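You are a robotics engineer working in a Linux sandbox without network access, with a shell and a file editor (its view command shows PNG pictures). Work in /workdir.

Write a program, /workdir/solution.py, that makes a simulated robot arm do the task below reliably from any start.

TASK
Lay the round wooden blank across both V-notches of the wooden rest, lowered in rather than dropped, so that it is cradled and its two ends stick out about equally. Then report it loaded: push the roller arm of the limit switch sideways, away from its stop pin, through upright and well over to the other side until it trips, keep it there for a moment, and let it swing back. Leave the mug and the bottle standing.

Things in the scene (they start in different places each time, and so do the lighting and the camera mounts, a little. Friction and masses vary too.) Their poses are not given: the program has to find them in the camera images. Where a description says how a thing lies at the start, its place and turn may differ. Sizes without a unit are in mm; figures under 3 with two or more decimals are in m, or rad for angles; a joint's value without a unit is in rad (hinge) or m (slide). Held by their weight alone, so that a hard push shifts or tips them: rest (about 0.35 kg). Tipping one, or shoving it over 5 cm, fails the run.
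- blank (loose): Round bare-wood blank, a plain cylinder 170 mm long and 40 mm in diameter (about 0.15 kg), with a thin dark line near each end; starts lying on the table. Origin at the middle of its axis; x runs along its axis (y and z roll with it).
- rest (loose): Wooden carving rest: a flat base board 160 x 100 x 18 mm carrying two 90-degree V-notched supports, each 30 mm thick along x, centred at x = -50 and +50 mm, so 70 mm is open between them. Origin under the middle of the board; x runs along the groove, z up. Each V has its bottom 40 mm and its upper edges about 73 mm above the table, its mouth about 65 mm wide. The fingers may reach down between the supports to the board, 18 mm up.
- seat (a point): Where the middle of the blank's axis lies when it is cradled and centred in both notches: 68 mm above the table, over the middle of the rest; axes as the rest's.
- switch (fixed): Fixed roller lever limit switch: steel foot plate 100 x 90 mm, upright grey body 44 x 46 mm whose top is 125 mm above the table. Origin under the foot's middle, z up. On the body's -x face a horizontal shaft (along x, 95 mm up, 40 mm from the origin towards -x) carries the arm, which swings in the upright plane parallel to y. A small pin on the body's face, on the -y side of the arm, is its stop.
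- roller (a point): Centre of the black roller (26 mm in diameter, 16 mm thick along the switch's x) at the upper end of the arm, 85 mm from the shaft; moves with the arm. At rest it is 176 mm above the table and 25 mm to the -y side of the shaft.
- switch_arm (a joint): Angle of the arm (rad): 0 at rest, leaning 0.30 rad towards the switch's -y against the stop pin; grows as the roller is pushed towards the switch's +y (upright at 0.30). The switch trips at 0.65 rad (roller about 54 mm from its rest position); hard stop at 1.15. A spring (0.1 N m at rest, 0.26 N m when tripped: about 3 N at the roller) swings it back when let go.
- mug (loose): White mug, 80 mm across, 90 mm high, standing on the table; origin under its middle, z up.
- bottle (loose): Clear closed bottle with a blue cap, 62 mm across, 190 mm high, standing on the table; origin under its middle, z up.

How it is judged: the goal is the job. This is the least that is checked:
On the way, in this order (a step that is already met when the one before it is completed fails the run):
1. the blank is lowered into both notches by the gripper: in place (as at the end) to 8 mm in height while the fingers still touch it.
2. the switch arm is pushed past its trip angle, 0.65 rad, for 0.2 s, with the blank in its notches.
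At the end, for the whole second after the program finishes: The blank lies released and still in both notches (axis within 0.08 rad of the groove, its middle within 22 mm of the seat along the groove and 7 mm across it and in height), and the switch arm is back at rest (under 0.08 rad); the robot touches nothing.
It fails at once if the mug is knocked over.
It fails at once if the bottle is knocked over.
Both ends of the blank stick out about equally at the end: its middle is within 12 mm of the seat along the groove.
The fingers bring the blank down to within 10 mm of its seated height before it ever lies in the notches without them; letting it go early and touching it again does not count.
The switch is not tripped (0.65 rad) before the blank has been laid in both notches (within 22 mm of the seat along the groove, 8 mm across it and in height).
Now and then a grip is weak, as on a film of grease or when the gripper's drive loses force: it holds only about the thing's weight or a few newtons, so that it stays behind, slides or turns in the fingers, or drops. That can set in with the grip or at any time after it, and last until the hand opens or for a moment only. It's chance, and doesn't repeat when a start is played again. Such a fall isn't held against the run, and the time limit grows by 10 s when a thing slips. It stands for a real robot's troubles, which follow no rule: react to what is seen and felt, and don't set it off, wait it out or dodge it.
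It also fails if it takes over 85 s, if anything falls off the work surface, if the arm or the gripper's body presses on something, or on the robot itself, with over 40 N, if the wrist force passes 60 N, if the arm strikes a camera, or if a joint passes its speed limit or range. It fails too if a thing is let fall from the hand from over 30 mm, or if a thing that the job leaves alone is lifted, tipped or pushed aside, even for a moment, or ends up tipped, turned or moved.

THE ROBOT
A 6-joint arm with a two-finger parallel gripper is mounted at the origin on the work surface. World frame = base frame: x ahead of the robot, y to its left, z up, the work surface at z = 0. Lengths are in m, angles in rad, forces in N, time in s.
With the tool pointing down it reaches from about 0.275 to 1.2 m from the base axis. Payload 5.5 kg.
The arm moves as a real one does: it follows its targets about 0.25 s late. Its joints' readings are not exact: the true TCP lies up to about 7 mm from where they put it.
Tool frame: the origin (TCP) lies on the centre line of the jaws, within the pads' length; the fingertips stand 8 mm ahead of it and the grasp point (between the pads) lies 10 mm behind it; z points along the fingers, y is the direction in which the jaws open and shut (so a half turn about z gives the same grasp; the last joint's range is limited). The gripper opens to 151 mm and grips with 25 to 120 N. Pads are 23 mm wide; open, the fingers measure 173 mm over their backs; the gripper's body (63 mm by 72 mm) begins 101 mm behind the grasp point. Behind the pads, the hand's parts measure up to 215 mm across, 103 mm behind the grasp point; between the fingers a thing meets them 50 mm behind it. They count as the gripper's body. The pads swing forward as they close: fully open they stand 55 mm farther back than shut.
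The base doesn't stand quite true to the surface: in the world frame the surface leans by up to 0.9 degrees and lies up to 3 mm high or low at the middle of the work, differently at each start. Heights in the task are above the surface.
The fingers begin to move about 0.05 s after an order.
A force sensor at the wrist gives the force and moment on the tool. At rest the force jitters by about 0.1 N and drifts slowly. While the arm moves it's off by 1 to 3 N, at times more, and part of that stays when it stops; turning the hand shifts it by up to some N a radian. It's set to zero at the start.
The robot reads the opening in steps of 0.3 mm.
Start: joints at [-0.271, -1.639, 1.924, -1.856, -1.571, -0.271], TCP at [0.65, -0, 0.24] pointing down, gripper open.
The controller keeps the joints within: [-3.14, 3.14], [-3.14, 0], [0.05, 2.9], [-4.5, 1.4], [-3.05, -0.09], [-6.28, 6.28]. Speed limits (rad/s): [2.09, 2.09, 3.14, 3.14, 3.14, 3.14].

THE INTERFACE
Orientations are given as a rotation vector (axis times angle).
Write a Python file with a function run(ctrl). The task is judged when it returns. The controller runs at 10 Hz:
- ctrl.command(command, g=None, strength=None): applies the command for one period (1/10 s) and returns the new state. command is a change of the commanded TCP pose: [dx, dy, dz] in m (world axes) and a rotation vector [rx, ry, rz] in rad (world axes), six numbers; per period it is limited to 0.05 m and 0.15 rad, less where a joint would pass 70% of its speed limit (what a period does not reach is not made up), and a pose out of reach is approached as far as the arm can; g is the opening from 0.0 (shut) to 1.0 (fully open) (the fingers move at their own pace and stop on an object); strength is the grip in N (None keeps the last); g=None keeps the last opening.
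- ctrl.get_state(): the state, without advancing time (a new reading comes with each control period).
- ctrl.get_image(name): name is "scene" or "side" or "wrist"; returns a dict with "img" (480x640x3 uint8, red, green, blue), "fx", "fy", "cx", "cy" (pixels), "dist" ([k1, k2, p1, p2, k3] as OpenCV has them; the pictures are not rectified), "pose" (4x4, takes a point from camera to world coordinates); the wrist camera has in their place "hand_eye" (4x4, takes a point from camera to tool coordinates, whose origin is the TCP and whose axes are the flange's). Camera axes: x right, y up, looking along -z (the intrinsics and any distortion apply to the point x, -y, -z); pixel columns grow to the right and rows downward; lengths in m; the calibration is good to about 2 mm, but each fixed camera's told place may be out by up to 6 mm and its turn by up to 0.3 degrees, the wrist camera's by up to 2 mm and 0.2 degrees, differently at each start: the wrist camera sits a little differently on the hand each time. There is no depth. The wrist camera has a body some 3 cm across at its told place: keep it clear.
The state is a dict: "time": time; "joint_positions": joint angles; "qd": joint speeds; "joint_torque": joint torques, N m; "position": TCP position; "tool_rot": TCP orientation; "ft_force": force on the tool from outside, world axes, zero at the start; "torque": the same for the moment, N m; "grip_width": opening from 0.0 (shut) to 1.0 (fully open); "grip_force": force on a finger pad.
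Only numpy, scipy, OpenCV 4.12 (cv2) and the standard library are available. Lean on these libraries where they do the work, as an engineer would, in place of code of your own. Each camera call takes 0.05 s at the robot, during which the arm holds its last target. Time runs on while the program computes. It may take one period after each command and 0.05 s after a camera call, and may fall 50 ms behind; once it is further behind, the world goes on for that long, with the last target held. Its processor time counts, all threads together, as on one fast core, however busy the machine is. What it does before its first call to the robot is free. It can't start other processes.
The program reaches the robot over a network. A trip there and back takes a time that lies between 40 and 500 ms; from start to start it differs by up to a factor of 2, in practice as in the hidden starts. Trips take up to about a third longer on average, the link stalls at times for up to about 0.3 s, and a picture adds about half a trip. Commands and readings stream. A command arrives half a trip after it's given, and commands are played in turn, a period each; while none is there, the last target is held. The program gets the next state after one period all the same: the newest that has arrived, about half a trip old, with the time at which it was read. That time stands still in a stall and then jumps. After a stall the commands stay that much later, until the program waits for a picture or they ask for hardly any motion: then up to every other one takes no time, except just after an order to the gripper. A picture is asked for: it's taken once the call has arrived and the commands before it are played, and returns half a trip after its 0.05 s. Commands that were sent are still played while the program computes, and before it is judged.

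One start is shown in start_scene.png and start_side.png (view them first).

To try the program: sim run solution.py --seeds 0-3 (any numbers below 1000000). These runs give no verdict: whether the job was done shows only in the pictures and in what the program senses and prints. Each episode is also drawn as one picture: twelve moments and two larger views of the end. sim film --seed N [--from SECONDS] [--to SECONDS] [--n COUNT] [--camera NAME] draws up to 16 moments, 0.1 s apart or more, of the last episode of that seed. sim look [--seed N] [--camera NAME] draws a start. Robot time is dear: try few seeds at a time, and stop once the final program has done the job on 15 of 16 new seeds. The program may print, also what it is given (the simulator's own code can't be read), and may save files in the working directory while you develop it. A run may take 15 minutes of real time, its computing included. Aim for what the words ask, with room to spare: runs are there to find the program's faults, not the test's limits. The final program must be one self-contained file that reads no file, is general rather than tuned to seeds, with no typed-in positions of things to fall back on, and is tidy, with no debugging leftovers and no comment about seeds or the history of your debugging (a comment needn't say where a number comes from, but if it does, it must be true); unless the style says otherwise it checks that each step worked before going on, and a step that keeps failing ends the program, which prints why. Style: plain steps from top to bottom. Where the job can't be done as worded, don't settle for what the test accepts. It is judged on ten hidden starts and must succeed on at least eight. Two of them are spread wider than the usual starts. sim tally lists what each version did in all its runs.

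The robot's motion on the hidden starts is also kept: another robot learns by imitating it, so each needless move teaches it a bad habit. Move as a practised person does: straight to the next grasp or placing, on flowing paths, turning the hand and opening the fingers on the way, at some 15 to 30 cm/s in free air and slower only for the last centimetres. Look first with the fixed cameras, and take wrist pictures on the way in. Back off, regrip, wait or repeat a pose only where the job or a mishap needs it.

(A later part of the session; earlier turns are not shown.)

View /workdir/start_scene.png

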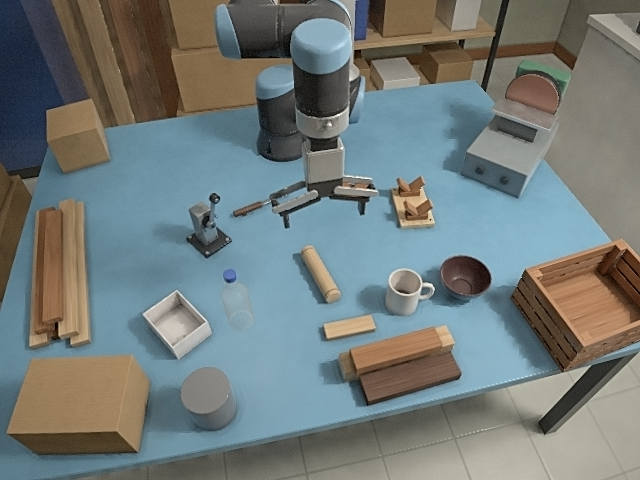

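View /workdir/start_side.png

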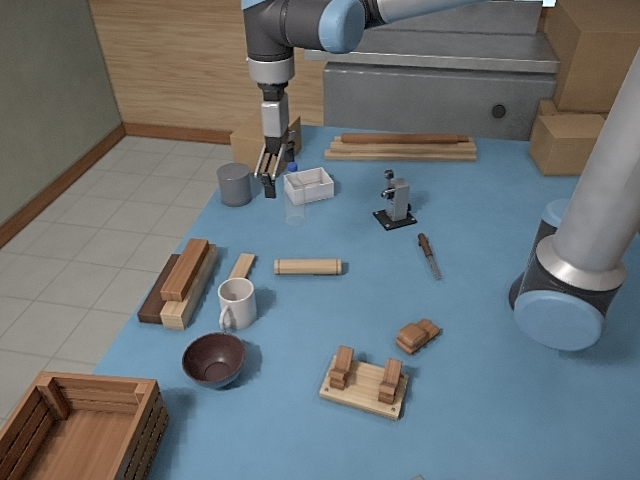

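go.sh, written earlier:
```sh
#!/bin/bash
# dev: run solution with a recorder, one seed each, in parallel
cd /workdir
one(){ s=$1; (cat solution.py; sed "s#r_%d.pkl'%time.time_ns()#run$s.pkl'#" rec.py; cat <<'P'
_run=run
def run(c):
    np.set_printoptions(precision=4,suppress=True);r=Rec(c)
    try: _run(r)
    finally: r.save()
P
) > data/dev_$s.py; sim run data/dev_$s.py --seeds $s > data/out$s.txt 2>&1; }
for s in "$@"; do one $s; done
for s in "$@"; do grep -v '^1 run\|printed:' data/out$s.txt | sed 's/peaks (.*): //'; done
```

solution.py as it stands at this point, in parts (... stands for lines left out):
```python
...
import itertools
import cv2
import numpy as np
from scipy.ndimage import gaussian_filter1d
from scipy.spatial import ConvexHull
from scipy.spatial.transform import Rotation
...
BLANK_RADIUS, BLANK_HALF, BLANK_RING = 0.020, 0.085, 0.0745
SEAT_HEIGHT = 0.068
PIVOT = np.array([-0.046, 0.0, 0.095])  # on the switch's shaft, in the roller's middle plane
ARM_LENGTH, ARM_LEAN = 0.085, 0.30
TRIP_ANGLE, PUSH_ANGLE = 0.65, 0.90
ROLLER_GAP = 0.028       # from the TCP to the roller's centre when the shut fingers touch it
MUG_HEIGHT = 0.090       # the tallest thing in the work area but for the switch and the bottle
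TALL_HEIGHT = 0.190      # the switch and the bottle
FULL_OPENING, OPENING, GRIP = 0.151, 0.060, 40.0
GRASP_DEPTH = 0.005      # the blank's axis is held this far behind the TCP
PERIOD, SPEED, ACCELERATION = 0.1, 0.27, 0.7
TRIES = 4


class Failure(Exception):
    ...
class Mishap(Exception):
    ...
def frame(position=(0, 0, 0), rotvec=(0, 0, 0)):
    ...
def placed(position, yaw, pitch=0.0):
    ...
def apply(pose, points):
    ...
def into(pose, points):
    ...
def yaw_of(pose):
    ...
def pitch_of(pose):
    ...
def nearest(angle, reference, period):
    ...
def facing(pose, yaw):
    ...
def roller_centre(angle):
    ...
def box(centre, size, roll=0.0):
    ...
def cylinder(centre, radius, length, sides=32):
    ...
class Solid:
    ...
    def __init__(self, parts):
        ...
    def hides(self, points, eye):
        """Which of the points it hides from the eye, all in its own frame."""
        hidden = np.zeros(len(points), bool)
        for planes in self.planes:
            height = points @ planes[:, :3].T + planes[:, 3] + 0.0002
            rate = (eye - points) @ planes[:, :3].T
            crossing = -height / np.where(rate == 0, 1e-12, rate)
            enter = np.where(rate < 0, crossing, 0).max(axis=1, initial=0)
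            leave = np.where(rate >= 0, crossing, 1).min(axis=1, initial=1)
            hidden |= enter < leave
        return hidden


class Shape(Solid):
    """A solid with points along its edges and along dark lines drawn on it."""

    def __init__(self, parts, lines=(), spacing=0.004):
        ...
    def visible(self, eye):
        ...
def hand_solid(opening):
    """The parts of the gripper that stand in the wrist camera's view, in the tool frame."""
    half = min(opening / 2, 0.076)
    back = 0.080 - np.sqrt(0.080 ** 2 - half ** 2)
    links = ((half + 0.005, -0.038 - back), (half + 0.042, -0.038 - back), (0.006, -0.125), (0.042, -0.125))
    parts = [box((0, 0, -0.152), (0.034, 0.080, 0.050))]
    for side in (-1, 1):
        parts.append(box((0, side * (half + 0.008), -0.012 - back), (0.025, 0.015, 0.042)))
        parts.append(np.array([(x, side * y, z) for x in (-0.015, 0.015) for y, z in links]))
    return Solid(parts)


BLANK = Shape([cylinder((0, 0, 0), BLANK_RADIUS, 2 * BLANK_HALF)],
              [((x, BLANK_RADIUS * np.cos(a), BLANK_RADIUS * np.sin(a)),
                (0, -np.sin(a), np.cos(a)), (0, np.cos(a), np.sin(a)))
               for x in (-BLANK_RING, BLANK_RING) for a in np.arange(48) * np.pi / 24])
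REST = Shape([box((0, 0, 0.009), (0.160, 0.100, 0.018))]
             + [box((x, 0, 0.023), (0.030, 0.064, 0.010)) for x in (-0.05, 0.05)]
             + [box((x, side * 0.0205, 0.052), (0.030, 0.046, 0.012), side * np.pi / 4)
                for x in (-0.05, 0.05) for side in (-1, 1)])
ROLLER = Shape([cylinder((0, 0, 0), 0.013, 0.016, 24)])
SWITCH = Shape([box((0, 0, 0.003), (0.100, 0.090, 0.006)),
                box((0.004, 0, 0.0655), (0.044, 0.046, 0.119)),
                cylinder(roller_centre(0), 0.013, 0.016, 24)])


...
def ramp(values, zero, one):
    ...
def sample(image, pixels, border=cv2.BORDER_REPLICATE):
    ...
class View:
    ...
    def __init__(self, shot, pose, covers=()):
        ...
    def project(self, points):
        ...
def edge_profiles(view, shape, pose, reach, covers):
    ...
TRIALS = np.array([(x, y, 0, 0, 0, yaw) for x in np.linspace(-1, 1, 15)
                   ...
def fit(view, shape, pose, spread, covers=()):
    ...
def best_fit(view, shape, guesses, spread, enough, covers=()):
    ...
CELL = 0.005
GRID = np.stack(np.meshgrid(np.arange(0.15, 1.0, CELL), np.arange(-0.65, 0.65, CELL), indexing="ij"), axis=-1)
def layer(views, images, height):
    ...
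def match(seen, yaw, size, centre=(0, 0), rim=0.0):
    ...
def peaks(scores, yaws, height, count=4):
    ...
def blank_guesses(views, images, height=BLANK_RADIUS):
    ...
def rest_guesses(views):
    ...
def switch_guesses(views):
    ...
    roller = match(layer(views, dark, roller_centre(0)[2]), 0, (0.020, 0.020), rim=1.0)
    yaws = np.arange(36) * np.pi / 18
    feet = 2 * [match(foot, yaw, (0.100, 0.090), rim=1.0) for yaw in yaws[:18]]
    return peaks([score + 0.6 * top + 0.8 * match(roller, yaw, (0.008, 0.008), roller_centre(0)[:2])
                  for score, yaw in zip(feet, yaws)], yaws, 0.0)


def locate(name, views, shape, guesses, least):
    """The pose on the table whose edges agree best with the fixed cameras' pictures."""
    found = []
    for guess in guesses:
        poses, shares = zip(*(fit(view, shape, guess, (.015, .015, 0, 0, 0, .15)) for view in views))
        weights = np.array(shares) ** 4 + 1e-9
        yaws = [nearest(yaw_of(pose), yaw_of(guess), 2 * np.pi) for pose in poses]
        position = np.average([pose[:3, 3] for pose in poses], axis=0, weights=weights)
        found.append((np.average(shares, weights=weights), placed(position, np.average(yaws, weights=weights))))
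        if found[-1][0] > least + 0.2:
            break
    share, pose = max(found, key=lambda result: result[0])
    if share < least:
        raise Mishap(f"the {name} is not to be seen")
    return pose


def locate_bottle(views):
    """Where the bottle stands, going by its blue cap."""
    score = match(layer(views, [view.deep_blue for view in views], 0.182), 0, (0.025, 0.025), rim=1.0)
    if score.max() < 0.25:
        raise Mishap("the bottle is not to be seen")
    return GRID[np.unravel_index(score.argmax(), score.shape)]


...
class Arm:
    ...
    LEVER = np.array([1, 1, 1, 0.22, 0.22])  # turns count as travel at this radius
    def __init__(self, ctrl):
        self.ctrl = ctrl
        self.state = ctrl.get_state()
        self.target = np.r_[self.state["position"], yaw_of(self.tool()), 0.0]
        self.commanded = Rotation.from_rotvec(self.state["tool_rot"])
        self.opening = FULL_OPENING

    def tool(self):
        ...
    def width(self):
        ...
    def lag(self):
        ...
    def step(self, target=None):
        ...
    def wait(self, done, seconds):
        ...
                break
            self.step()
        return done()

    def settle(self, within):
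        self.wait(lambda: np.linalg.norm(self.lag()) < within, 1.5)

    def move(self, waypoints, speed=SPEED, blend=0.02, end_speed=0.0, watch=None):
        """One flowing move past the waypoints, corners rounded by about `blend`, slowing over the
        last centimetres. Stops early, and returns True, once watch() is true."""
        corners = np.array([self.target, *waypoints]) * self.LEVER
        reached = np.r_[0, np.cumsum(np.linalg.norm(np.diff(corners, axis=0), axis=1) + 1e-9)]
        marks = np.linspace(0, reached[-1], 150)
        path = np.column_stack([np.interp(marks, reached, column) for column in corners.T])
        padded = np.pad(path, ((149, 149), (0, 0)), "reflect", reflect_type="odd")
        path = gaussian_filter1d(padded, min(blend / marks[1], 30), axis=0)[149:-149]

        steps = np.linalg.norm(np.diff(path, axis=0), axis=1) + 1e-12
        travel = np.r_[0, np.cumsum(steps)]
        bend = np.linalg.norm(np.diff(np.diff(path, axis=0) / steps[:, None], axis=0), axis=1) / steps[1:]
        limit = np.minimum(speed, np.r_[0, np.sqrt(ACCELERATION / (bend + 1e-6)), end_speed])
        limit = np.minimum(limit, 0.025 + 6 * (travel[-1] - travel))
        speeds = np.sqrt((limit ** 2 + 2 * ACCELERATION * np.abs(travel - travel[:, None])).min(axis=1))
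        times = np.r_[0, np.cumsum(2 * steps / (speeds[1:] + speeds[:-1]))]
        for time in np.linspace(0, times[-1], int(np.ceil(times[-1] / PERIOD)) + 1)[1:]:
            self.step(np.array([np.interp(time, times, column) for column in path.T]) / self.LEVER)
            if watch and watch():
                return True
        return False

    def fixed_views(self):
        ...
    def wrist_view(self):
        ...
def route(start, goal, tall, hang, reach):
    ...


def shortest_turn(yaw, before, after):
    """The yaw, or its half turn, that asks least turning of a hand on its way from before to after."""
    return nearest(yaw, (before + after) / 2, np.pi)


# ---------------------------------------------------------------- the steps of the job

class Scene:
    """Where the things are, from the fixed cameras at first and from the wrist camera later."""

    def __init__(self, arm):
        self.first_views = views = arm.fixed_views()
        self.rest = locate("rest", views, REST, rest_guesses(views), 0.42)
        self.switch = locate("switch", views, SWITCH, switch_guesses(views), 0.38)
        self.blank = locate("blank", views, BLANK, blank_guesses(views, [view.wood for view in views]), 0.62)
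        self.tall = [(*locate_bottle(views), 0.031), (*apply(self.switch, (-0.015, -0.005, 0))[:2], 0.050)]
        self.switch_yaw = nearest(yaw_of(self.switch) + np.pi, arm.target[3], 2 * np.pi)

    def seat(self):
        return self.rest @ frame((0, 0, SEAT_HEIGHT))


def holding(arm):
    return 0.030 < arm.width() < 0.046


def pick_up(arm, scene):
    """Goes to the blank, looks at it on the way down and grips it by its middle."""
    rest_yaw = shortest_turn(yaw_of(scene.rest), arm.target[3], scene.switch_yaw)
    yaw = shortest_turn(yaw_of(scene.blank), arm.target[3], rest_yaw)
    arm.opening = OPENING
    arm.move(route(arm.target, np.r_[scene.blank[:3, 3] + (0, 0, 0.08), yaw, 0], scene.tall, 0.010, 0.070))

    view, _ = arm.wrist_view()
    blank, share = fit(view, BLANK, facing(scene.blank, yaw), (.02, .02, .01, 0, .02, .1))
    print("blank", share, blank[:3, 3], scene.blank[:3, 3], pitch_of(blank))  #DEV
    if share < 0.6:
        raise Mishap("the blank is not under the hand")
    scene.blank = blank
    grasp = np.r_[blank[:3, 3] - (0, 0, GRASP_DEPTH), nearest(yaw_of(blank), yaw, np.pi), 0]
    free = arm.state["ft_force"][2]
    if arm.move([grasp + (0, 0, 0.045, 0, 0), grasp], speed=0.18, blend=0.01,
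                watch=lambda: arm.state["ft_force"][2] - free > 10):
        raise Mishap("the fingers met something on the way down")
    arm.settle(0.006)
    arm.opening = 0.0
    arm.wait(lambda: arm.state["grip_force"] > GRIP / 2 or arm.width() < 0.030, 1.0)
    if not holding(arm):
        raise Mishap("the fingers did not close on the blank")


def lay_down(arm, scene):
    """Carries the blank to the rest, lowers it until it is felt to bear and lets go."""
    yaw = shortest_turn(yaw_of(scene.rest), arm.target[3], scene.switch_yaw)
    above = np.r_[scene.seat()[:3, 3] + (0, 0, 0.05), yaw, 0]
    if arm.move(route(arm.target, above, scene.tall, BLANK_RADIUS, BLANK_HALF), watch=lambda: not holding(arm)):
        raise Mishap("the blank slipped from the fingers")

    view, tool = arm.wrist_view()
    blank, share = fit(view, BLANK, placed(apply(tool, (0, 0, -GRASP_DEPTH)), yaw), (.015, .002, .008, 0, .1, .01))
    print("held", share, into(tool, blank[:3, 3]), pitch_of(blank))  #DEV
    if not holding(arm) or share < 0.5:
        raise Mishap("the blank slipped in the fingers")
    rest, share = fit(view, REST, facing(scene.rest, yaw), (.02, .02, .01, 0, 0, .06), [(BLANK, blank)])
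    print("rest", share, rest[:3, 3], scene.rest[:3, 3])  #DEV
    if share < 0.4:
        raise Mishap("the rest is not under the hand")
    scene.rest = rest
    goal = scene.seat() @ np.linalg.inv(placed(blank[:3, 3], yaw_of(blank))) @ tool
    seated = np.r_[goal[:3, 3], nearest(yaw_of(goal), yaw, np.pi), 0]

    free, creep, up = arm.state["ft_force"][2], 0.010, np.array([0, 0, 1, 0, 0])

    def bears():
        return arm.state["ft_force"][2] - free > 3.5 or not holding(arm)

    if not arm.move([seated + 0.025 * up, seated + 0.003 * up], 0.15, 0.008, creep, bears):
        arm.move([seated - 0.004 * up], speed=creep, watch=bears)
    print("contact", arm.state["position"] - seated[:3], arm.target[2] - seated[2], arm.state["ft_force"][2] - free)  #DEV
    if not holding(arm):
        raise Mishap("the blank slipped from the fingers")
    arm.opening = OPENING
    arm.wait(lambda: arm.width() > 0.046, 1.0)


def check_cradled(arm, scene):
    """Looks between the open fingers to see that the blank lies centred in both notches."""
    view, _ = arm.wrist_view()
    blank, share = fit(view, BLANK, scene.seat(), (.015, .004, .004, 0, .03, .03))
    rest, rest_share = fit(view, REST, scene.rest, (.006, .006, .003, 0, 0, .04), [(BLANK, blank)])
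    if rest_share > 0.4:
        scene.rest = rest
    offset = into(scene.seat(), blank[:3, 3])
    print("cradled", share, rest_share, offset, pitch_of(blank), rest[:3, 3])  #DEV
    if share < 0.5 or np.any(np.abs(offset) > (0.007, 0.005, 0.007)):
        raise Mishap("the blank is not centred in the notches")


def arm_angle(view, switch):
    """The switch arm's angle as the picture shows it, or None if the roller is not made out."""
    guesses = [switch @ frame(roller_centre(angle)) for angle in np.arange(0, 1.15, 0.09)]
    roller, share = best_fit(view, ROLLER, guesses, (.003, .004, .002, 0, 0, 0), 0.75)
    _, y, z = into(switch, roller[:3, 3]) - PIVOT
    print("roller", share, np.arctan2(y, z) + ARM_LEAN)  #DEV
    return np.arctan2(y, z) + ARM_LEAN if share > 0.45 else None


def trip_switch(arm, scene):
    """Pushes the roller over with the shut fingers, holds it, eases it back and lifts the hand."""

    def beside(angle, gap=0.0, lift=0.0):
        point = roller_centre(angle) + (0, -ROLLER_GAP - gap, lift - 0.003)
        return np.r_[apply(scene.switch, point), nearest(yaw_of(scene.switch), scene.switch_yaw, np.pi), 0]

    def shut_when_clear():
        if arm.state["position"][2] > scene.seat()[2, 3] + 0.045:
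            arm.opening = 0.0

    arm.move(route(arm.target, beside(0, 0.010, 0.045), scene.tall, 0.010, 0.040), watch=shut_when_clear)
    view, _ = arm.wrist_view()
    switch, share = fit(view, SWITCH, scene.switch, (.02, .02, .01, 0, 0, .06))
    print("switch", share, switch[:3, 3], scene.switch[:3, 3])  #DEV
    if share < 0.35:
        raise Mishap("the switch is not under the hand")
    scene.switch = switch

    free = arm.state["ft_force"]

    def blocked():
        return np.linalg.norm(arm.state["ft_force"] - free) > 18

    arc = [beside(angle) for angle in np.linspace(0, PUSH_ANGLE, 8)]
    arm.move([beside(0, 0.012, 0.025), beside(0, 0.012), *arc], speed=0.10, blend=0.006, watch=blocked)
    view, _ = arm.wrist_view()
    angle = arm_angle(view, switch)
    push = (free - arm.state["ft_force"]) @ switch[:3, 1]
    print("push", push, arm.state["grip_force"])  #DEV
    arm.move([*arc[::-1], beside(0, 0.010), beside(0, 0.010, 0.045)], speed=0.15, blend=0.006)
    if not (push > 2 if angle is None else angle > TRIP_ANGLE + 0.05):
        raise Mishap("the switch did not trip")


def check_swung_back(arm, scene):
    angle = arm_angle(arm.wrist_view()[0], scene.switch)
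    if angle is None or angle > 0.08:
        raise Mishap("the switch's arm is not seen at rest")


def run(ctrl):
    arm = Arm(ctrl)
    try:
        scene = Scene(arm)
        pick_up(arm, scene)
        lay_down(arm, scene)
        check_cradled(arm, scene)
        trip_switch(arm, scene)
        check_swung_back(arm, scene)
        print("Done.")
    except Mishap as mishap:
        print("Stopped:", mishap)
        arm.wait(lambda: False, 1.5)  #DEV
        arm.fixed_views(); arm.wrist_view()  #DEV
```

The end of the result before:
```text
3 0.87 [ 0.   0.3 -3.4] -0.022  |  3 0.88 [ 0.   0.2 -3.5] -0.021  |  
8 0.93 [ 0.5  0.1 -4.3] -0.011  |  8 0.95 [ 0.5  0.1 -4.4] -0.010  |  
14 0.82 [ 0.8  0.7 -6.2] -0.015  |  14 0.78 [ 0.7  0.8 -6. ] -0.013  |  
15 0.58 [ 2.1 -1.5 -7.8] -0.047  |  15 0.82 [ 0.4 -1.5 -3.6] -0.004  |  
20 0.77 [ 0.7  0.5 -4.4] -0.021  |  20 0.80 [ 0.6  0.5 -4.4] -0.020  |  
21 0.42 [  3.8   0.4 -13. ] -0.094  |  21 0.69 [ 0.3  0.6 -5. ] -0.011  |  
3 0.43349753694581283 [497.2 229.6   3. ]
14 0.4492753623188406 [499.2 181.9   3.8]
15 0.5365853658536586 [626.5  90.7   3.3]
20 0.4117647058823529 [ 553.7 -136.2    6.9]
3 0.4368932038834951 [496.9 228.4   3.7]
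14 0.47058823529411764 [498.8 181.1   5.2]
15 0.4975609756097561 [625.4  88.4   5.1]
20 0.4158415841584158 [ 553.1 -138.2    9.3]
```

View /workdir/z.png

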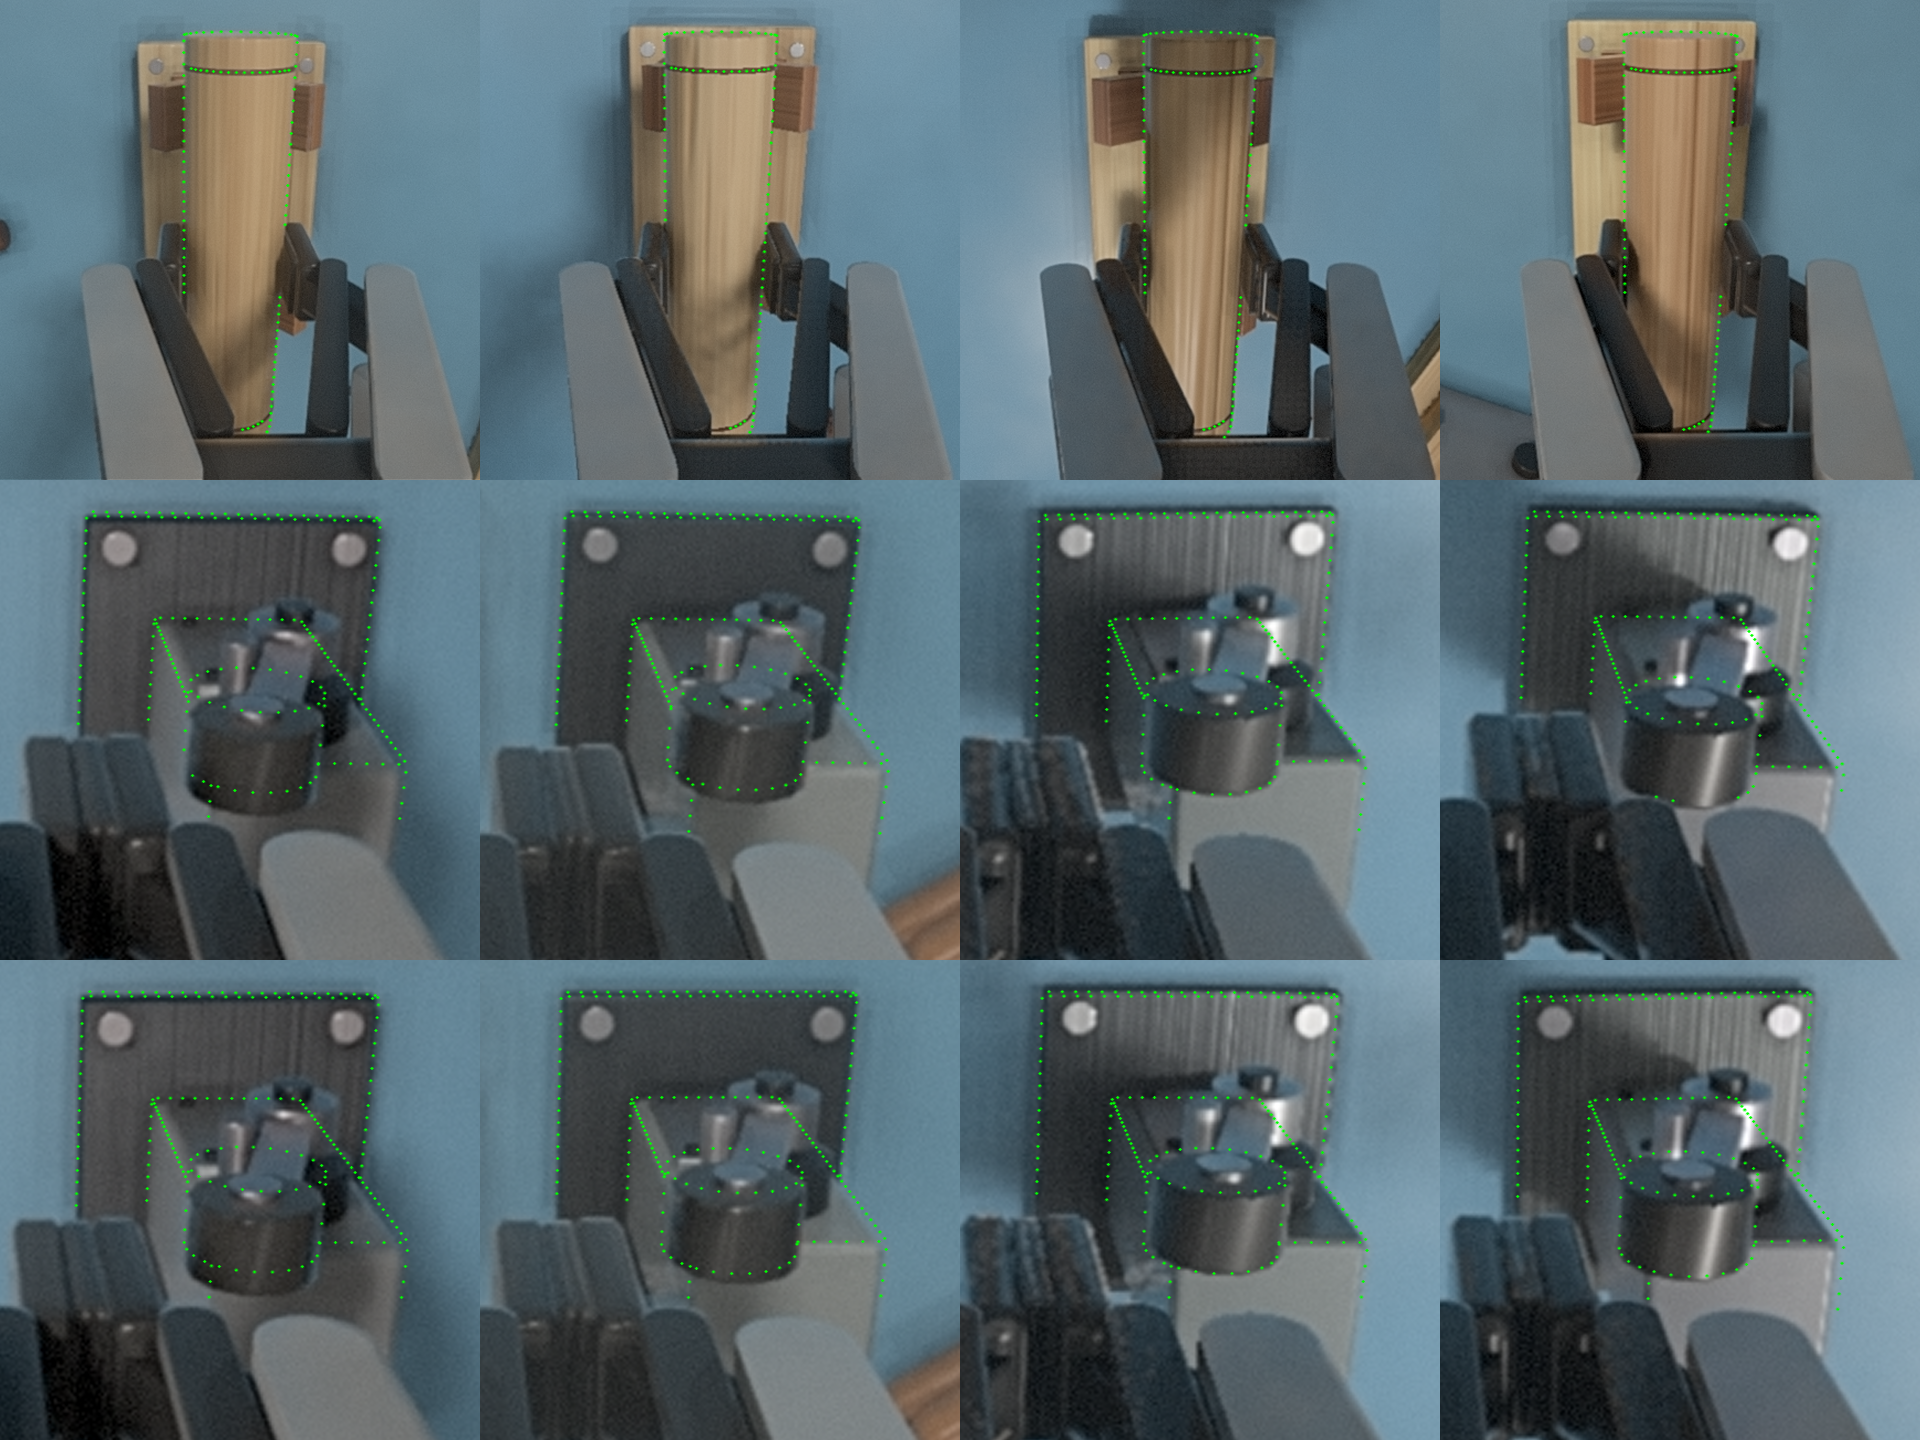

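```bash
cd /workdir; python3 - <<'E'
s=open('solution.py').read()
def rep(a,b):
    global s
    assert s.count(a)==1,a
    s=s.replace(a,b)
rep("0.151, 0.060, 40.0","0.151, 0.060, 25.0")
rep('''            hidden |= enter < leave
        return hidden
''','''            hidden |= enter < leave
        return hidden

    def distance(self, points):
        """Roughly how far outside it each point lies, in its own frame."""
        return np.min([(points @ planes[:, :3].T + planes[:, 3]).max(axis=1) for planes in self.planes], axis=0)
''')
rep('''                cylinder(roller_centre(0), 0.013, 0.016, 24)])
''','''                cylinder(roller_centre(0), 0.013, 0.016, 24)])
BOTTLE = Solid([cylinder((TALL_HEIGHT / 2, 0, 0), 0.031, TALL_HEIGHT)[:, ::-1]])
''')
a=s.index("def locate(name");b=s.index("def locate_bottle")
s=s[:a]+'''def best_guess(name, views, shape, guesses, spread, least):
    """For the guess whose edges agree best with the pictures: its fitted pose in each, and their shares."""
    found = []
    for guess in guesses:
        poses, shares = zip(*(fit(view, shape, guess, spread) for view in views))
        shares = np.array(shares)
        found.append((np.average(shares, weights=shares ** 4 + 1e-9), poses, shares))
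        if found[-1][0] > least + 0.2:
            break
    share, poses, shares = max(found, key=lambda result: result[0])
    if share < least:
        raise Mishap(f"the {name} is not to be seen")
    return poses, shares


def locate(name, views, shape, guesses, least):
    """The pose of a thing that lies flat on the table."""
    poses, shares = best_guess(name, views, shape, guesses, (.015, .015, 0, 0, 0, .15), least)
    mean = np.average(poses, axis=0, weights=shares ** 4)
    return placed(mean[:3, 3], yaw_of(mean))


def locate_fallen(views, earlier_views, hints):
    """The pose of the blank after a mishap, when it may lie on or lean against something."""
    moved = [view.wood * ramp(np.linalg.norm(view.features - earlier.features, axis=2), 0.1, 0.25)
             for view, earlier in zip(views, earlier_views)]
    guesses = [*hints, *blank_guesses(views, [view.wood for view in views])]
    for height in (BLANK_RADIUS, 0.045, 0.070):
        guesses += [guess @ frame(rotvec=(0, pitch, 0)) for guess in blank_guesses(views, moved, height)[:2]
                    for pitch in ((0, -0.4, 0.4) if height > BLANK_RADIUS else (0,))]
    poses, shares = best_guess("blank", views, BLANK, guesses, (.02, .02, .002, 0, .1, .2), 0.62)
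    print("fallen", shares, poses[0][:3, 3], poses[1][:3, 3])  #DEV
    if shares.min() < 0.55:
        return poses[shares.argmax()]
    eyes, ends = np.array([view.pose[:3, 3] for view in views]), []
    for x in (-BLANK_HALF, BLANK_HALF):
        rays = np.array([apply(pose, (x, 0, 0)) for pose in poses]) - eyes
        ranges = np.linalg.lstsq(np.column_stack([rays[0], -rays[1]]), eyes[1] - eyes[0], rcond=None)[0]
        ends.append(np.mean(eyes + ranges[:, None] * rays, axis=0))
    x, y, z = ends[1] - ends[0]
    return placed(np.mean(ends, axis=0), np.arctan2(y, x), -np.arctan2(z, np.hypot(x, y)))


'''+s[b:]
a=s.index("# ---------------------------------------------------------------- the steps")
s=s[:a]+'''# ---------------------------------------------------------------- the steps of the job

UP = np.array([0, 0, 1, 0, 0])


class Scene:
    """Where the things are, from the fixed cameras at first and from the wrist camera later."""

    def __init__(self, arm):
        self.first_views = views = arm.fixed_views()
        self.rest = locate("rest", views, REST, rest_guesses(views), 0.42)
        self.switch = locate("switch", views, SWITCH, switch_guesses(views), 0.38)
        self.blank = locate("blank", views, BLANK, blank_guesses(views, [view.wood for view in views]), 0.62)
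        self.bottle = frame((*locate_bottle(views), 0))
        self.tall = [(*self.bottle[:2, 3], 0.031), (*apply(self.switch, (-0.015, -0.005, 0))[:2], 0.050)]
        self.switch_yaw = nearest(yaw_of(self.switch) + np.pi, arm.target[3], 2 * np.pi)
        self.disturbed = False  # whether the blank has left the place where it lay at the start
        self.grip_offset = 0.0  # from the blank's middle to the fingers, along the tool's x

    def seat(self):
        return self.rest @ frame((0, 0, SEAT_HEIGHT))


def holding(arm):
    return 0.028 < arm.width() < 0.046


def tilt_of(blank):
    """The blank's pitch, where it is more than the table's lean and the fit's error account for."""
    return np.clip(pitch_of(blank), -0.7, 0.7) if abs(pitch_of(blank)) > 0.05 else 0.0


def grip_offset(view, scene):
    """The place along the blank, nearest its middle, with room for the open fingers beside it."""
    inner = OPENING / 2
    pads = np.array(list(itertools.product((-0.013, 0, 0.013), (-inner - 0.014, -inner, inner, inner + 0.014), [-0.012])))
    links = np.array(list(itertools.product((-0.016, 0.016), (-inner - 0.04, inner + 0.04), (0.035, 0.08, 0.12))))
    offsets, costs = np.arange(-0.040, 0.041, 0.004).round(3), []
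    for offset in offsets:
        hand = apply(scene.blank, np.vstack([pads, pads + (0, 0, 0.015), links]) + (offset, 0, 0))
        room = min(solid.distance(into(pose, hand)).min()
                   for solid, pose in ((REST, scene.rest), (SWITCH, scene.switch), (BOTTLE, scene.bottle)))
        cost = abs(offset) + 20 * max(0.004 - room, 0)
        if scene.disturbed:
            not_table = sample(view.warmth, view.project(hand[None, :len(pads)])) > -0.05
            cost += 0.2 * not_table.mean()
        costs.append(cost)
    return offsets[np.argmin(costs)]


def pick_up(arm, scene):
    """Goes to the blank, looks at it on the way down and grips it."""
    rest_yaw = shortest_turn(yaw_of(scene.rest), arm.target[3], scene.switch_yaw)
    yaw = shortest_turn(yaw_of(scene.blank), arm.target[3], rest_yaw)
    arm.opening = OPENING
    arm.move(route(arm.target, np.r_[scene.blank[:3, 3] + (0, 0, 0.08), yaw, 0], scene.tall, 0.010, 0.070))

    view, _ = arm.wrist_view()
    guesses = [facing(scene.blank, yaw) @ frame((0, 0, z)) for z in (0, 0.012, -0.012)]
    blank, share = best_fit(view, BLANK, guesses, (.02, .02, .01, 0, .08 if scene.disturbed else .01, .1), 0.8)
    print("blank", share, blank[:3, 3], scene.blank[:3, 3], pitch_of(blank))  #DEV
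    if share < 0.6:
        raise Mishap("the blank is not under the hand")
    yaw, pitch = nearest(yaw_of(blank), yaw, np.pi), tilt_of(blank)
    scene.blank = placed(blank[:3, 3], yaw, pitch)
    scene.grip_offset = grip_offset(view, scene)
    print("offset", scene.grip_offset)  #DEV

    before, grasp = (np.r_[apply(scene.blank, (scene.grip_offset, 0, z)), yaw, pitch] for z in (0.04, -GRASP_DEPTH))
    free = arm.state["ft_force"][2]
    if arm.move([before, grasp], 0.08 if scene.disturbed else 0.18, 0.01, lambda: arm.state["ft_force"][2] - free > 8):
        arm.move([before])
        raise Mishap("the fingers met something on the way down")
    arm.settle(0.008)
    arm.opening = 0.0
    arm.wait(lambda: arm.state["grip_force"] > GRIP / 2 or arm.width() < 0.028, 1.2)
    if not holding(arm) or arm.state["grip_force"] < GRIP / 2:
        raise Mishap("the fingers have no firm grip on the blank")


def blank_in_hand(view, tool, offset):
    """The held blank's pose, and whether it was made out. If it is not where it was gripped,
    it is looked for where it may have slid or turned to."""
    gripped = tool @ frame((0, 0, -GRASP_DEPTH), (np.pi, 0, 0))
    spread = (.005, .002, .003, 0, .03, .01)
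    blank, share = fit(view, BLANK, gripped @ frame((-offset, 0, 0)), spread)
    if share < 0.65:
        guesses = [gripped @ placed((0, 0, z), 0, pitch) @ frame((x - offset, 0, 0))
                   for pitch in (0, .1, -.1, .2, -.2, .32, -.32, .45, -.45, .6, -.6)
                   for z in (0, -0.008) for x in (0, -0.01, 0.01)]
        slid, slid_share = best_fit(view, BLANK, guesses, (.005, .002, .004, 0, .07, .01), 0.8)
        if slid_share > share + 0.1:
            blank, share = slid, slid_share
    print("held", share, into(tool, blank[:3, 3]), pitch_of(blank))  #DEV
    return blank, share > 0.5


def lay_down(arm, scene):
    """Carries the blank to the rest, lowers it until it is felt to bear and lets go."""
    yaw = shortest_turn(yaw_of(scene.rest), arm.target[3], scene.switch_yaw)
    above = np.r_[scene.seat()[:3, 3] + (0, 0, 0.05), yaw, 0]
    reach = BLANK_HALF + abs(scene.grip_offset)
    if arm.move(route(arm.target, above, scene.tall, BLANK_RADIUS, reach), watch=lambda: not holding(arm)):
        raise Mishap("the blank slipped from the fingers")

    view, tool = arm.wrist_view()
    if not holding(arm):
        raise Mishap("the blank slipped from the fingers")
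    blank, seen = blank_in_hand(view, tool, scene.grip_offset)
    rest, share = fit(view, REST, facing(scene.rest, yaw), (.02, .02, .01, 0, 0, .06), [(BLANK, blank)])
    print("rest", share, rest[:3, 3], scene.rest[:3, 3])  #DEV
    if share < 0.35:
        raise Failure("the rest is not under the hand")
    scene.rest = rest

    # The hand goes where the blank lies level in the seat, but keeps the fingers between the supports.
    pitch = tilt_of(blank)
    held_at = into(placed(blank[:3, 3], yaw_of(blank), pitch), tool[:3, 3])
    held_at[0] = np.clip(held_at[0], -0.018, 0.018)
    seated = np.r_[apply(scene.seat(), held_at), nearest(yaw_of(rest), yaw, np.pi), -pitch]
    free = arm.state["ft_force"][2]

    def bears():
        return arm.state["ft_force"][2] - free > 4 or not holding(arm)

    margin = 0.003 if seen else 0.035
    arm.move([seated + max(0.025, margin) * UP, seated + margin * UP], 0.15, 0.008, bears)
    # The arm is stiff and its readings come late, so the target leads the last reading only a little.
    deadline = arm.state["time"] + 3 + margin / 0.003
    while not bears() and arm.state["position"][2] > seated[2] - 0.003 and arm.state["time"] < deadline:
        arm.step(arm.target - np.clip(0.0016 - arm.lag()[2], 0, 0.0008) * UP)
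    print("contact", arm.state["position"] - seated[:3], arm.target[2] - seated[2], arm.state["ft_force"][2] - free)  #DEV
    if not holding(arm):
        raise Mishap("the blank slipped from the fingers")
    arm.opening = OPENING
    arm.wait(lambda: arm.width() > 0.042, 1.0)


def check_cradled(arm, scene):
    """Looks between the open fingers to see that the blank lies centred in both notches."""
    view, _ = arm.wrist_view()
    guesses = [scene.seat() @ frame((x, 0, 0)) for x in (0, 0.01, -0.01, 0.02, -0.02)]
    blank, share = best_fit(view, BLANK, guesses, (.005, .003, .003, 0, .02, .02), 0.7)
    rest, rest_share = fit(view, REST, scene.rest, (.005, .005, .003, 0, 0, .03), [(BLANK, blank)])
    if rest_share > 0.4:
        scene.rest = rest
    offset = into(scene.seat(), blank[:3, 3])
    print("cradled", share, rest_share, offset, pitch_of(blank), rest[:3, 3])  #DEV
    if share < 0.5 or np.any(np.abs(offset) > (0.007, 0.005, 0.007)):
        raise Mishap("the blank is not centred in the notches")


def find_again(arm, scene):
    """After a mishap: watches with the fixed cameras until the blank lies still."""
    scene.disturbed, arm.opening, last = True, OPENING, None
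    for _ in range(10):
        hints = [facing(scene.blank, arm.target[3]), scene.seat()]
        try:
            scene.blank = locate_fallen(arm.fixed_views(), scene.first_views, hints)
        except Mishap:
            out_of_sight = np.r_[arm.home[:2] if arm.target[2] > 0.29 else arm.target[:2], 0.30, arm.target[3], 0]
            arm.move([out_of_sight])
            continue
        if last is not None and np.linalg.norm(scene.blank[:3, 3] - last[:3, 3]) < 0.005:
            return
        last = scene.blank
    raise Failure("the blank was not found lying still")


def arm_angle(view, switch):
    """The switch arm's angle as the picture shows it, or None if the roller is not made out."""
    guesses = [switch @ frame(roller_centre(angle)) for angle in np.arange(0, 1.15, 0.09)]
    roller, share = best_fit(view, ROLLER, guesses, (.003, .004, .002, 0, 0, 0), 0.75)
    _, y, z = into(switch, roller[:3, 3]) - PIVOT
    print("roller", share, np.arctan2(y, z) + ARM_LEAN)  #DEV
    return np.arctan2(y, z) + ARM_LEAN if share > 0.35 else None


def trip_switch(arm, scene):
    """Pushes the roller over with the shut fingers, holds it, eases it back and lifts the hand."""

    def beside(angle, gap=0.0, lift=0.0):
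        point = roller_centre(angle) + (0, -ROLLER_GAP - gap, lift - 0.003)
        return np.r_[apply(scene.switch, point), nearest(yaw_of(scene.switch), scene.switch_yaw, np.pi), 0]

    def shut_when_clear():
        if arm.state["position"][2] > scene.seat()[2, 3] + 0.045:
            arm.opening = 0.0

    arm.move(route(arm.target, beside(0, 0.010, 0.045), scene.tall, 0.010, 0.040), watch=shut_when_clear)
    view, _ = arm.wrist_view()
    guesses = [scene.switch @ frame((0, 0, z)) for z in (0, 0.007, -0.007)]
    switch, share = best_fit(view, SWITCH, guesses, (.02, .02, .008, .01, .01, .06), 0.5)
    print("switch", share, switch[:3, 3], scene.switch[:3, 3])  #DEV
    if share < 0.28:
        raise Mishap("the switch is not under the hand")
    scene.switch = switch

    free = arm.state["ft_force"]
    arc = [beside(angle) for angle in np.linspace(0, PUSH_ANGLE, 8)]
    if arm.move([beside(0, 0.012, 0.025), beside(0, 0.012), *arc], 0.12, 0.006,
                lambda: np.linalg.norm(arm.state["ft_force"] - free) > 18):
        arm.move([np.r_[arm.state["position"], arm.target[3:]] + 0.04 * UP])
        raise Mishap("the fingers met something hard at the switch")
    arm.settle(0.004)
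    angle = arm_angle(arm.wrist_view()[0], switch)
    push = (free - arm.state["ft_force"]) @ switch[:3, 1]
    print("push", push, arm.state["grip_force"])  #DEV
    arm.move([*arc[::-1], beside(0, 0.010), beside(0, 0.010, 0.045)], 0.15, 0.006)
    if not (push > 2 if angle is None else angle > TRIP_ANGLE + 0.05):
        raise Mishap("the switch did not trip")


def check_swung_back(arm, scene):
    angle = arm_angle(arm.wrist_view()[0], scene.switch)
    if angle is None or angle > 0.08:
        raise Mishap("the switch's arm is not seen at rest")


def load_blank(arm, scene):
    pick_up(arm, scene)
    lay_down(arm, scene)
    check_cradled(arm, scene)


def persist(step, recover=None):
    """Does the step, again after each mishap, and gives up when it keeps going wrong."""
    for attempt in range(TRIES):
        if attempt and recover:
            recover()
        try:
            return step()
        except Mishap as mishap:
            reason = str(mishap)
            print(f"Try {attempt + 1}: {reason}.")
    raise Failure(reason)


def run(ctrl):
    arm = Arm(ctrl)
    try:
        scene = persist(lambda: Scene(arm), lambda: arm.move([arm.target + 0.05 * UP]))
        persist(lambda: load_blank(arm, scene), lambda: find_again(arm, scene))
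        persist(lambda: trip_switch(arm, scene))
        persist(lambda: check_swung_back(arm, scene))
        print("The blank is cradled and the switch has been tripped.")
    except Failure as failure:
        print(f"Stopped: {failure}.")
'''
rep("blend=0.02, end_speed=0.0, watch","blend=0.02, watch")
rep("1e-6)), end_speed])","1e-6)), 0])")
rep('''        self.commanded = Rotation.from_rotvec''','''        self.home = self.target
        self.commanded = Rotation.from_rotvec''')
open('solution.py','w').write(s)
E
./go.sh 8 21 24 25 26 27 28 29
```

```text
seed 8: ran (26.22 s, 1.23 s of it while the program computed)
  {'wrist_N': 15.52, 'joint_speed': 0.27}
    blank 0.959731543624161 [0.4416 0.3385 0.0242] [0.4408 0.333  0.02  ] -0.0038696753203018405
    offset -0.0
    Try 1: the blank slipped from the fingers.
    fallen [0.7805 0.897 ] [0.4532 0.3333 0.0238] [0.4377 0.3343 0.0241]
    fallen [0.7622 0.9152] [0.447  0.3366 0.0175] [0.438  0.3296 0.0179]
    blank 0.9731543624161074 [0.4422 0.3381 0.024 ] [0.4417 0.3343 0.0179] -0.008766089914231097
    offset -0.0
    held 0.8796296296296297 [ 0.0006  0.0001 -0.0031] 0.006555544889367314
    rest 0.7483443708609272 [ 0.4983 -0.3663  0.0034] [ 0.5014 -0.3699  0.    ]
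    contact [0.     0.     0.0027] 0.0013355206570173223 7.2319576744976715
    cradled 0.9210526315789473 0.6456310679611651 [-0.0005  0.0003  0.002 ] -0.00923785470200967 [ 0.499  -0.367   0.0039]
    switch 0.515625 [ 0.627  -0.0713  0.0011] [ 0.6334 -0.0745  0.    ]
    roller 0.85 0.835643005064612
    push 3.680574413704252 2.34866626560688
    roller 0.6046511627906976 0.022341018566053805
    The blank is cradled and the switch has been tripped.
seed 8 drawn, picture: /workdir/pics/film_32_8.png
seed 21: ran (20.53 s, 0.53 s of it while the program computed)
  {'wrist_N': 11.43, 'joint_speed': 0.34}
    blank 0.9256756756756757 [ 0.5785 -0.2697  0.028 ] [ 0.572  -0.2652  0.02  ] -0.007082215712781729
    offset -0.0
    held 0.7745098039215687 [ 0.0003  0.0007 -0.0049] -0.011154182590521297
    rest 0.8421052631578947 [0.4691 0.4091 0.0048] [0.4627 0.4126 0.    ]
    contact [0.0004 0.0003 0.001 ] -0.00031727591153055124 4.4836679520739455
    cradled 0.8495575221238938 0.6748768472906403 [0.0002 0.0005 0.0012] -0.004916297003400481 [0.4691 0.409  0.0046]
    switch 0.540084388185654 [0.5158 0.1363 0.0004] [0.5081 0.1436 0.    ]
    roller 0.7727272727272727 0.935141630659422
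    push 4.233570618180695 2.4350584857165813
    roller 0.6744186046511628 0.0042940245946562206
    The blank is cradled and the switch has been tripped.
seed 21 drawn, picture: /workdir/pics/film_33_21.png
seed 24: ran (17.88 s, 0.57 s of it while the program computed)
  {'wrist_N': 15.01, 'joint_speed': 0.24}
    blank 0.8413793103448276 [0.5456 0.2936 0.0263] [0.5433 0.2875 0.02  ] -0.00196764812200446
    offset -0.0
    held 0.7878787878787878 [ 0.0009 -0.0013 -0.0058] -0.026227843121396636
    rest 0.6441717791411042 [0.4949 0.0894 0.0051] [0.492  0.0847 0.    ]
    contact [ 0.0001 -0.0001 -0.0004] -0.001761419985058063 9.191081992548034
    cradled 0.7477477477477478 0.5748792270531401 [-0.0003 -0.0004  0.001 ] -0.0132901339267701 [0.4958 0.0895 0.0048]
    switch 0.5023923444976076 [ 0.4502 -0.1918  0.0013] [ 0.4498 -0.192   0.    ]
    roller 0.8 0.8079200124687376
    push 3.7487370918508325 2.241581976413727
    roller 0.46511627906976744 0.012776661324927274
    The blank is cradled and the switch has been tripped.
seed 24 drawn, picture: /workdir/pics/film_34_24.png
seed 25: ran (19.12 s, 0.67 s of it while the program computed)
  {'wrist_N': 8.01, 'joint_speed': 0.24}
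    blank 0.9054054054054054 [ 0.5379 -0.3726  0.0268] [ 0.5343 -0.373   0.02  ] -0.0022379404574650965
    offset -0.0
    held 0.75 [ 0.0003 -0.0006 -0.0048] -0.00993388843653158
    rest 0.8113207547169812 [ 0.5287 -0.0969  0.0046] [ 0.5257 -0.0948  0.    ]
    contact [ 0.0001 -0.0001  0.0012] -0.00018886436615041247 4.388170656685502
    cradled 0.8928571428571429 0.5700483091787439 [-0.0004  0.0001  0.0014] -0.005428960947471375 [ 0.529  -0.0969  0.0047]
    switch 0.5507246376811594 [0.4838 0.1873 0.0017] [0.4829 0.1895 0.    ]
    roller 0.8888888888888888 0.8272651193845266
    push 3.1532904770146772 2.375382073223591
    roller 0.5348837209302325 0.0022443260229055295
    The blank is cradled and the switch has been tripped.
seed 25 drawn, picture: /workdir/pics/film_35_25.png
seed 26: ran (19.15 s, 0.6 s of it while the program computed)
  {'wrist_N': 13.53, 'joint_speed': 0.23}
    blank 0.9459459459459459 [0.6392 0.0498 0.0217] [0.6417 0.0566 0.02  ] -0.003988098757445291
    offset -0.0
    held 0.8613861386138614 [ 0.0003 -0.0001 -0.0048] -0.0044134066616587225
    rest 0.8260869565217391 [ 0.5185 -0.3725  0.0037] [ 0.5241 -0.3648  0.    ]
    contact [0.0001 0.0001 0.0013] -4.283927536995191e-05 7.726875122226869
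    cradled 0.8230088495575221 0.6521739130434783 [-0.0005  0.0003  0.0012] -0.006975789860109727 [ 0.519  -0.3733  0.0036]
    switch 0.529126213592233 [0.5133 0.2364 0.0008] [0.5177 0.2382 0.    ]
    roller 0.8888888888888888 0.820436878254871
    push 3.8868277406597564 2.1961441831081174
    roller 0.627906976744186 -0.001764956763735226
    The blank is cradled and the switch has been tripped.
seed 26 drawn, picture: /workdir/pics/film_36_26.png
seed 27: ran (20.54 s, 0.54 s of it while the program computed)
  {'wrist_N': 16.14, 'joint_speed': 0.2}
    blank 0.9391891891891891 [0.5859 0.3912 0.0296] [0.5819 0.3935 0.02  ] -0.00967826780904956
    offset -0.0
    held 0.696078431372549 [-0.0004  0.002  -0.0043] -0.0028388721008622514
    rest 0.6296296296296297 [0.6202 0.1212 0.0082] [0.6184 0.1254 0.    ]
    contact [ 0.0001 -0.0001 -0.0009] -0.002321522882576421 8.909681911791544
    cradled 0.8508771929824561 0.5891089108910891 [ 0.0009 -0.0006  0.0002] -0.01814231349300546 [0.6208 0.1218 0.0079]
    switch 0.5151515151515151 [ 0.5007 -0.1674  0.0025] [ 0.5029 -0.1605  0.    ]
    roller 0.75 0.8437740226093353
    push 3.919682601154658 2.2430091351270676
    roller 0.46511627906976744 0.020584253748551107
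    The blank is cradled and the switch has been tripped.
seed 27 drawn, picture: /workdir/pics/film_37_27.png
seed 28: ran (21.27 s, 0.6 s of it while the program computed)
  {'wrist_N': 20.22, 'joint_speed': 0.33}
    blank 0.8783783783783784 [0.5946 0.0715 0.0258] [0.5901 0.0748 0.02  ] -0.007892076285706214
    offset -0.0
    held 0.7156862745098039 [ 0.0004 -0.     -0.0053] -0.022949431531277348
    rest 0.7551020408163265 [ 0.5253 -0.2348  0.0059] [ 0.5224 -0.2294  0.    ]
    contact [ 0.0002 -0.0002  0.0003] -0.0011275426892672913 6.72967419791887
    cradled 0.8660714285714286 0.5748792270531401 [0.0003 0.0002 0.0018] -0.013808200807981763 [ 0.5253 -0.2353  0.0052]
    switch 0.5094339622641509 [0.5558 0.3746 0.0037] [0.5513 0.3806 0.    ]
    roller 0.8333333333333334 0.8385411205141564
    push 3.4482225885303683 2.475924286991358
    roller 0.5609756097560976 -0.008192944438704552
    The blank is cradled and the switch has been tripped.
seed 28 drawn, picture: /workdir/pics/film_38_28.png
seed 29: ran (19.65 s, 0.64 s of it while the program computed)
  {'wrist_N': 14.61, 'joint_speed': 0.29}
    blank 0.8648648648648649 [0.4793 0.3826 0.0187] [0.4813 0.3831 0.02  ] -0.0023944396086790294
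    offset -0.0
    held 0.7058823529411765 [ 0.0004  0.0004 -0.0057] -0.01038608935629902
    rest 0.782312925170068 [ 0.4351 -0.1497  0.0071] [ 0.4369 -0.1464  0.    ]
    contact [0.0001 0.     0.0007] -0.0005897699901487585 7.492015324799127
    cradled 0.8596491228070176 0.7035175879396985 [-0.0002  0.001   0.0004] -0.01322050531158429 [ 0.4358 -0.1514  0.0081]
    switch 0.5260663507109005 [ 0.3642 -0.4364  0.0044] [ 0.3651 -0.4306  0.    ]
    roller 0.8 0.9530363486697564
    push 4.096633848515935 2.671242244541645
    roller 0.7441860465116279 -0.003425889837252394
    The blank is cradled and the switch has been tripped.
seed 29 drawn, picture: /workdir/pics/film_39_29.png
```

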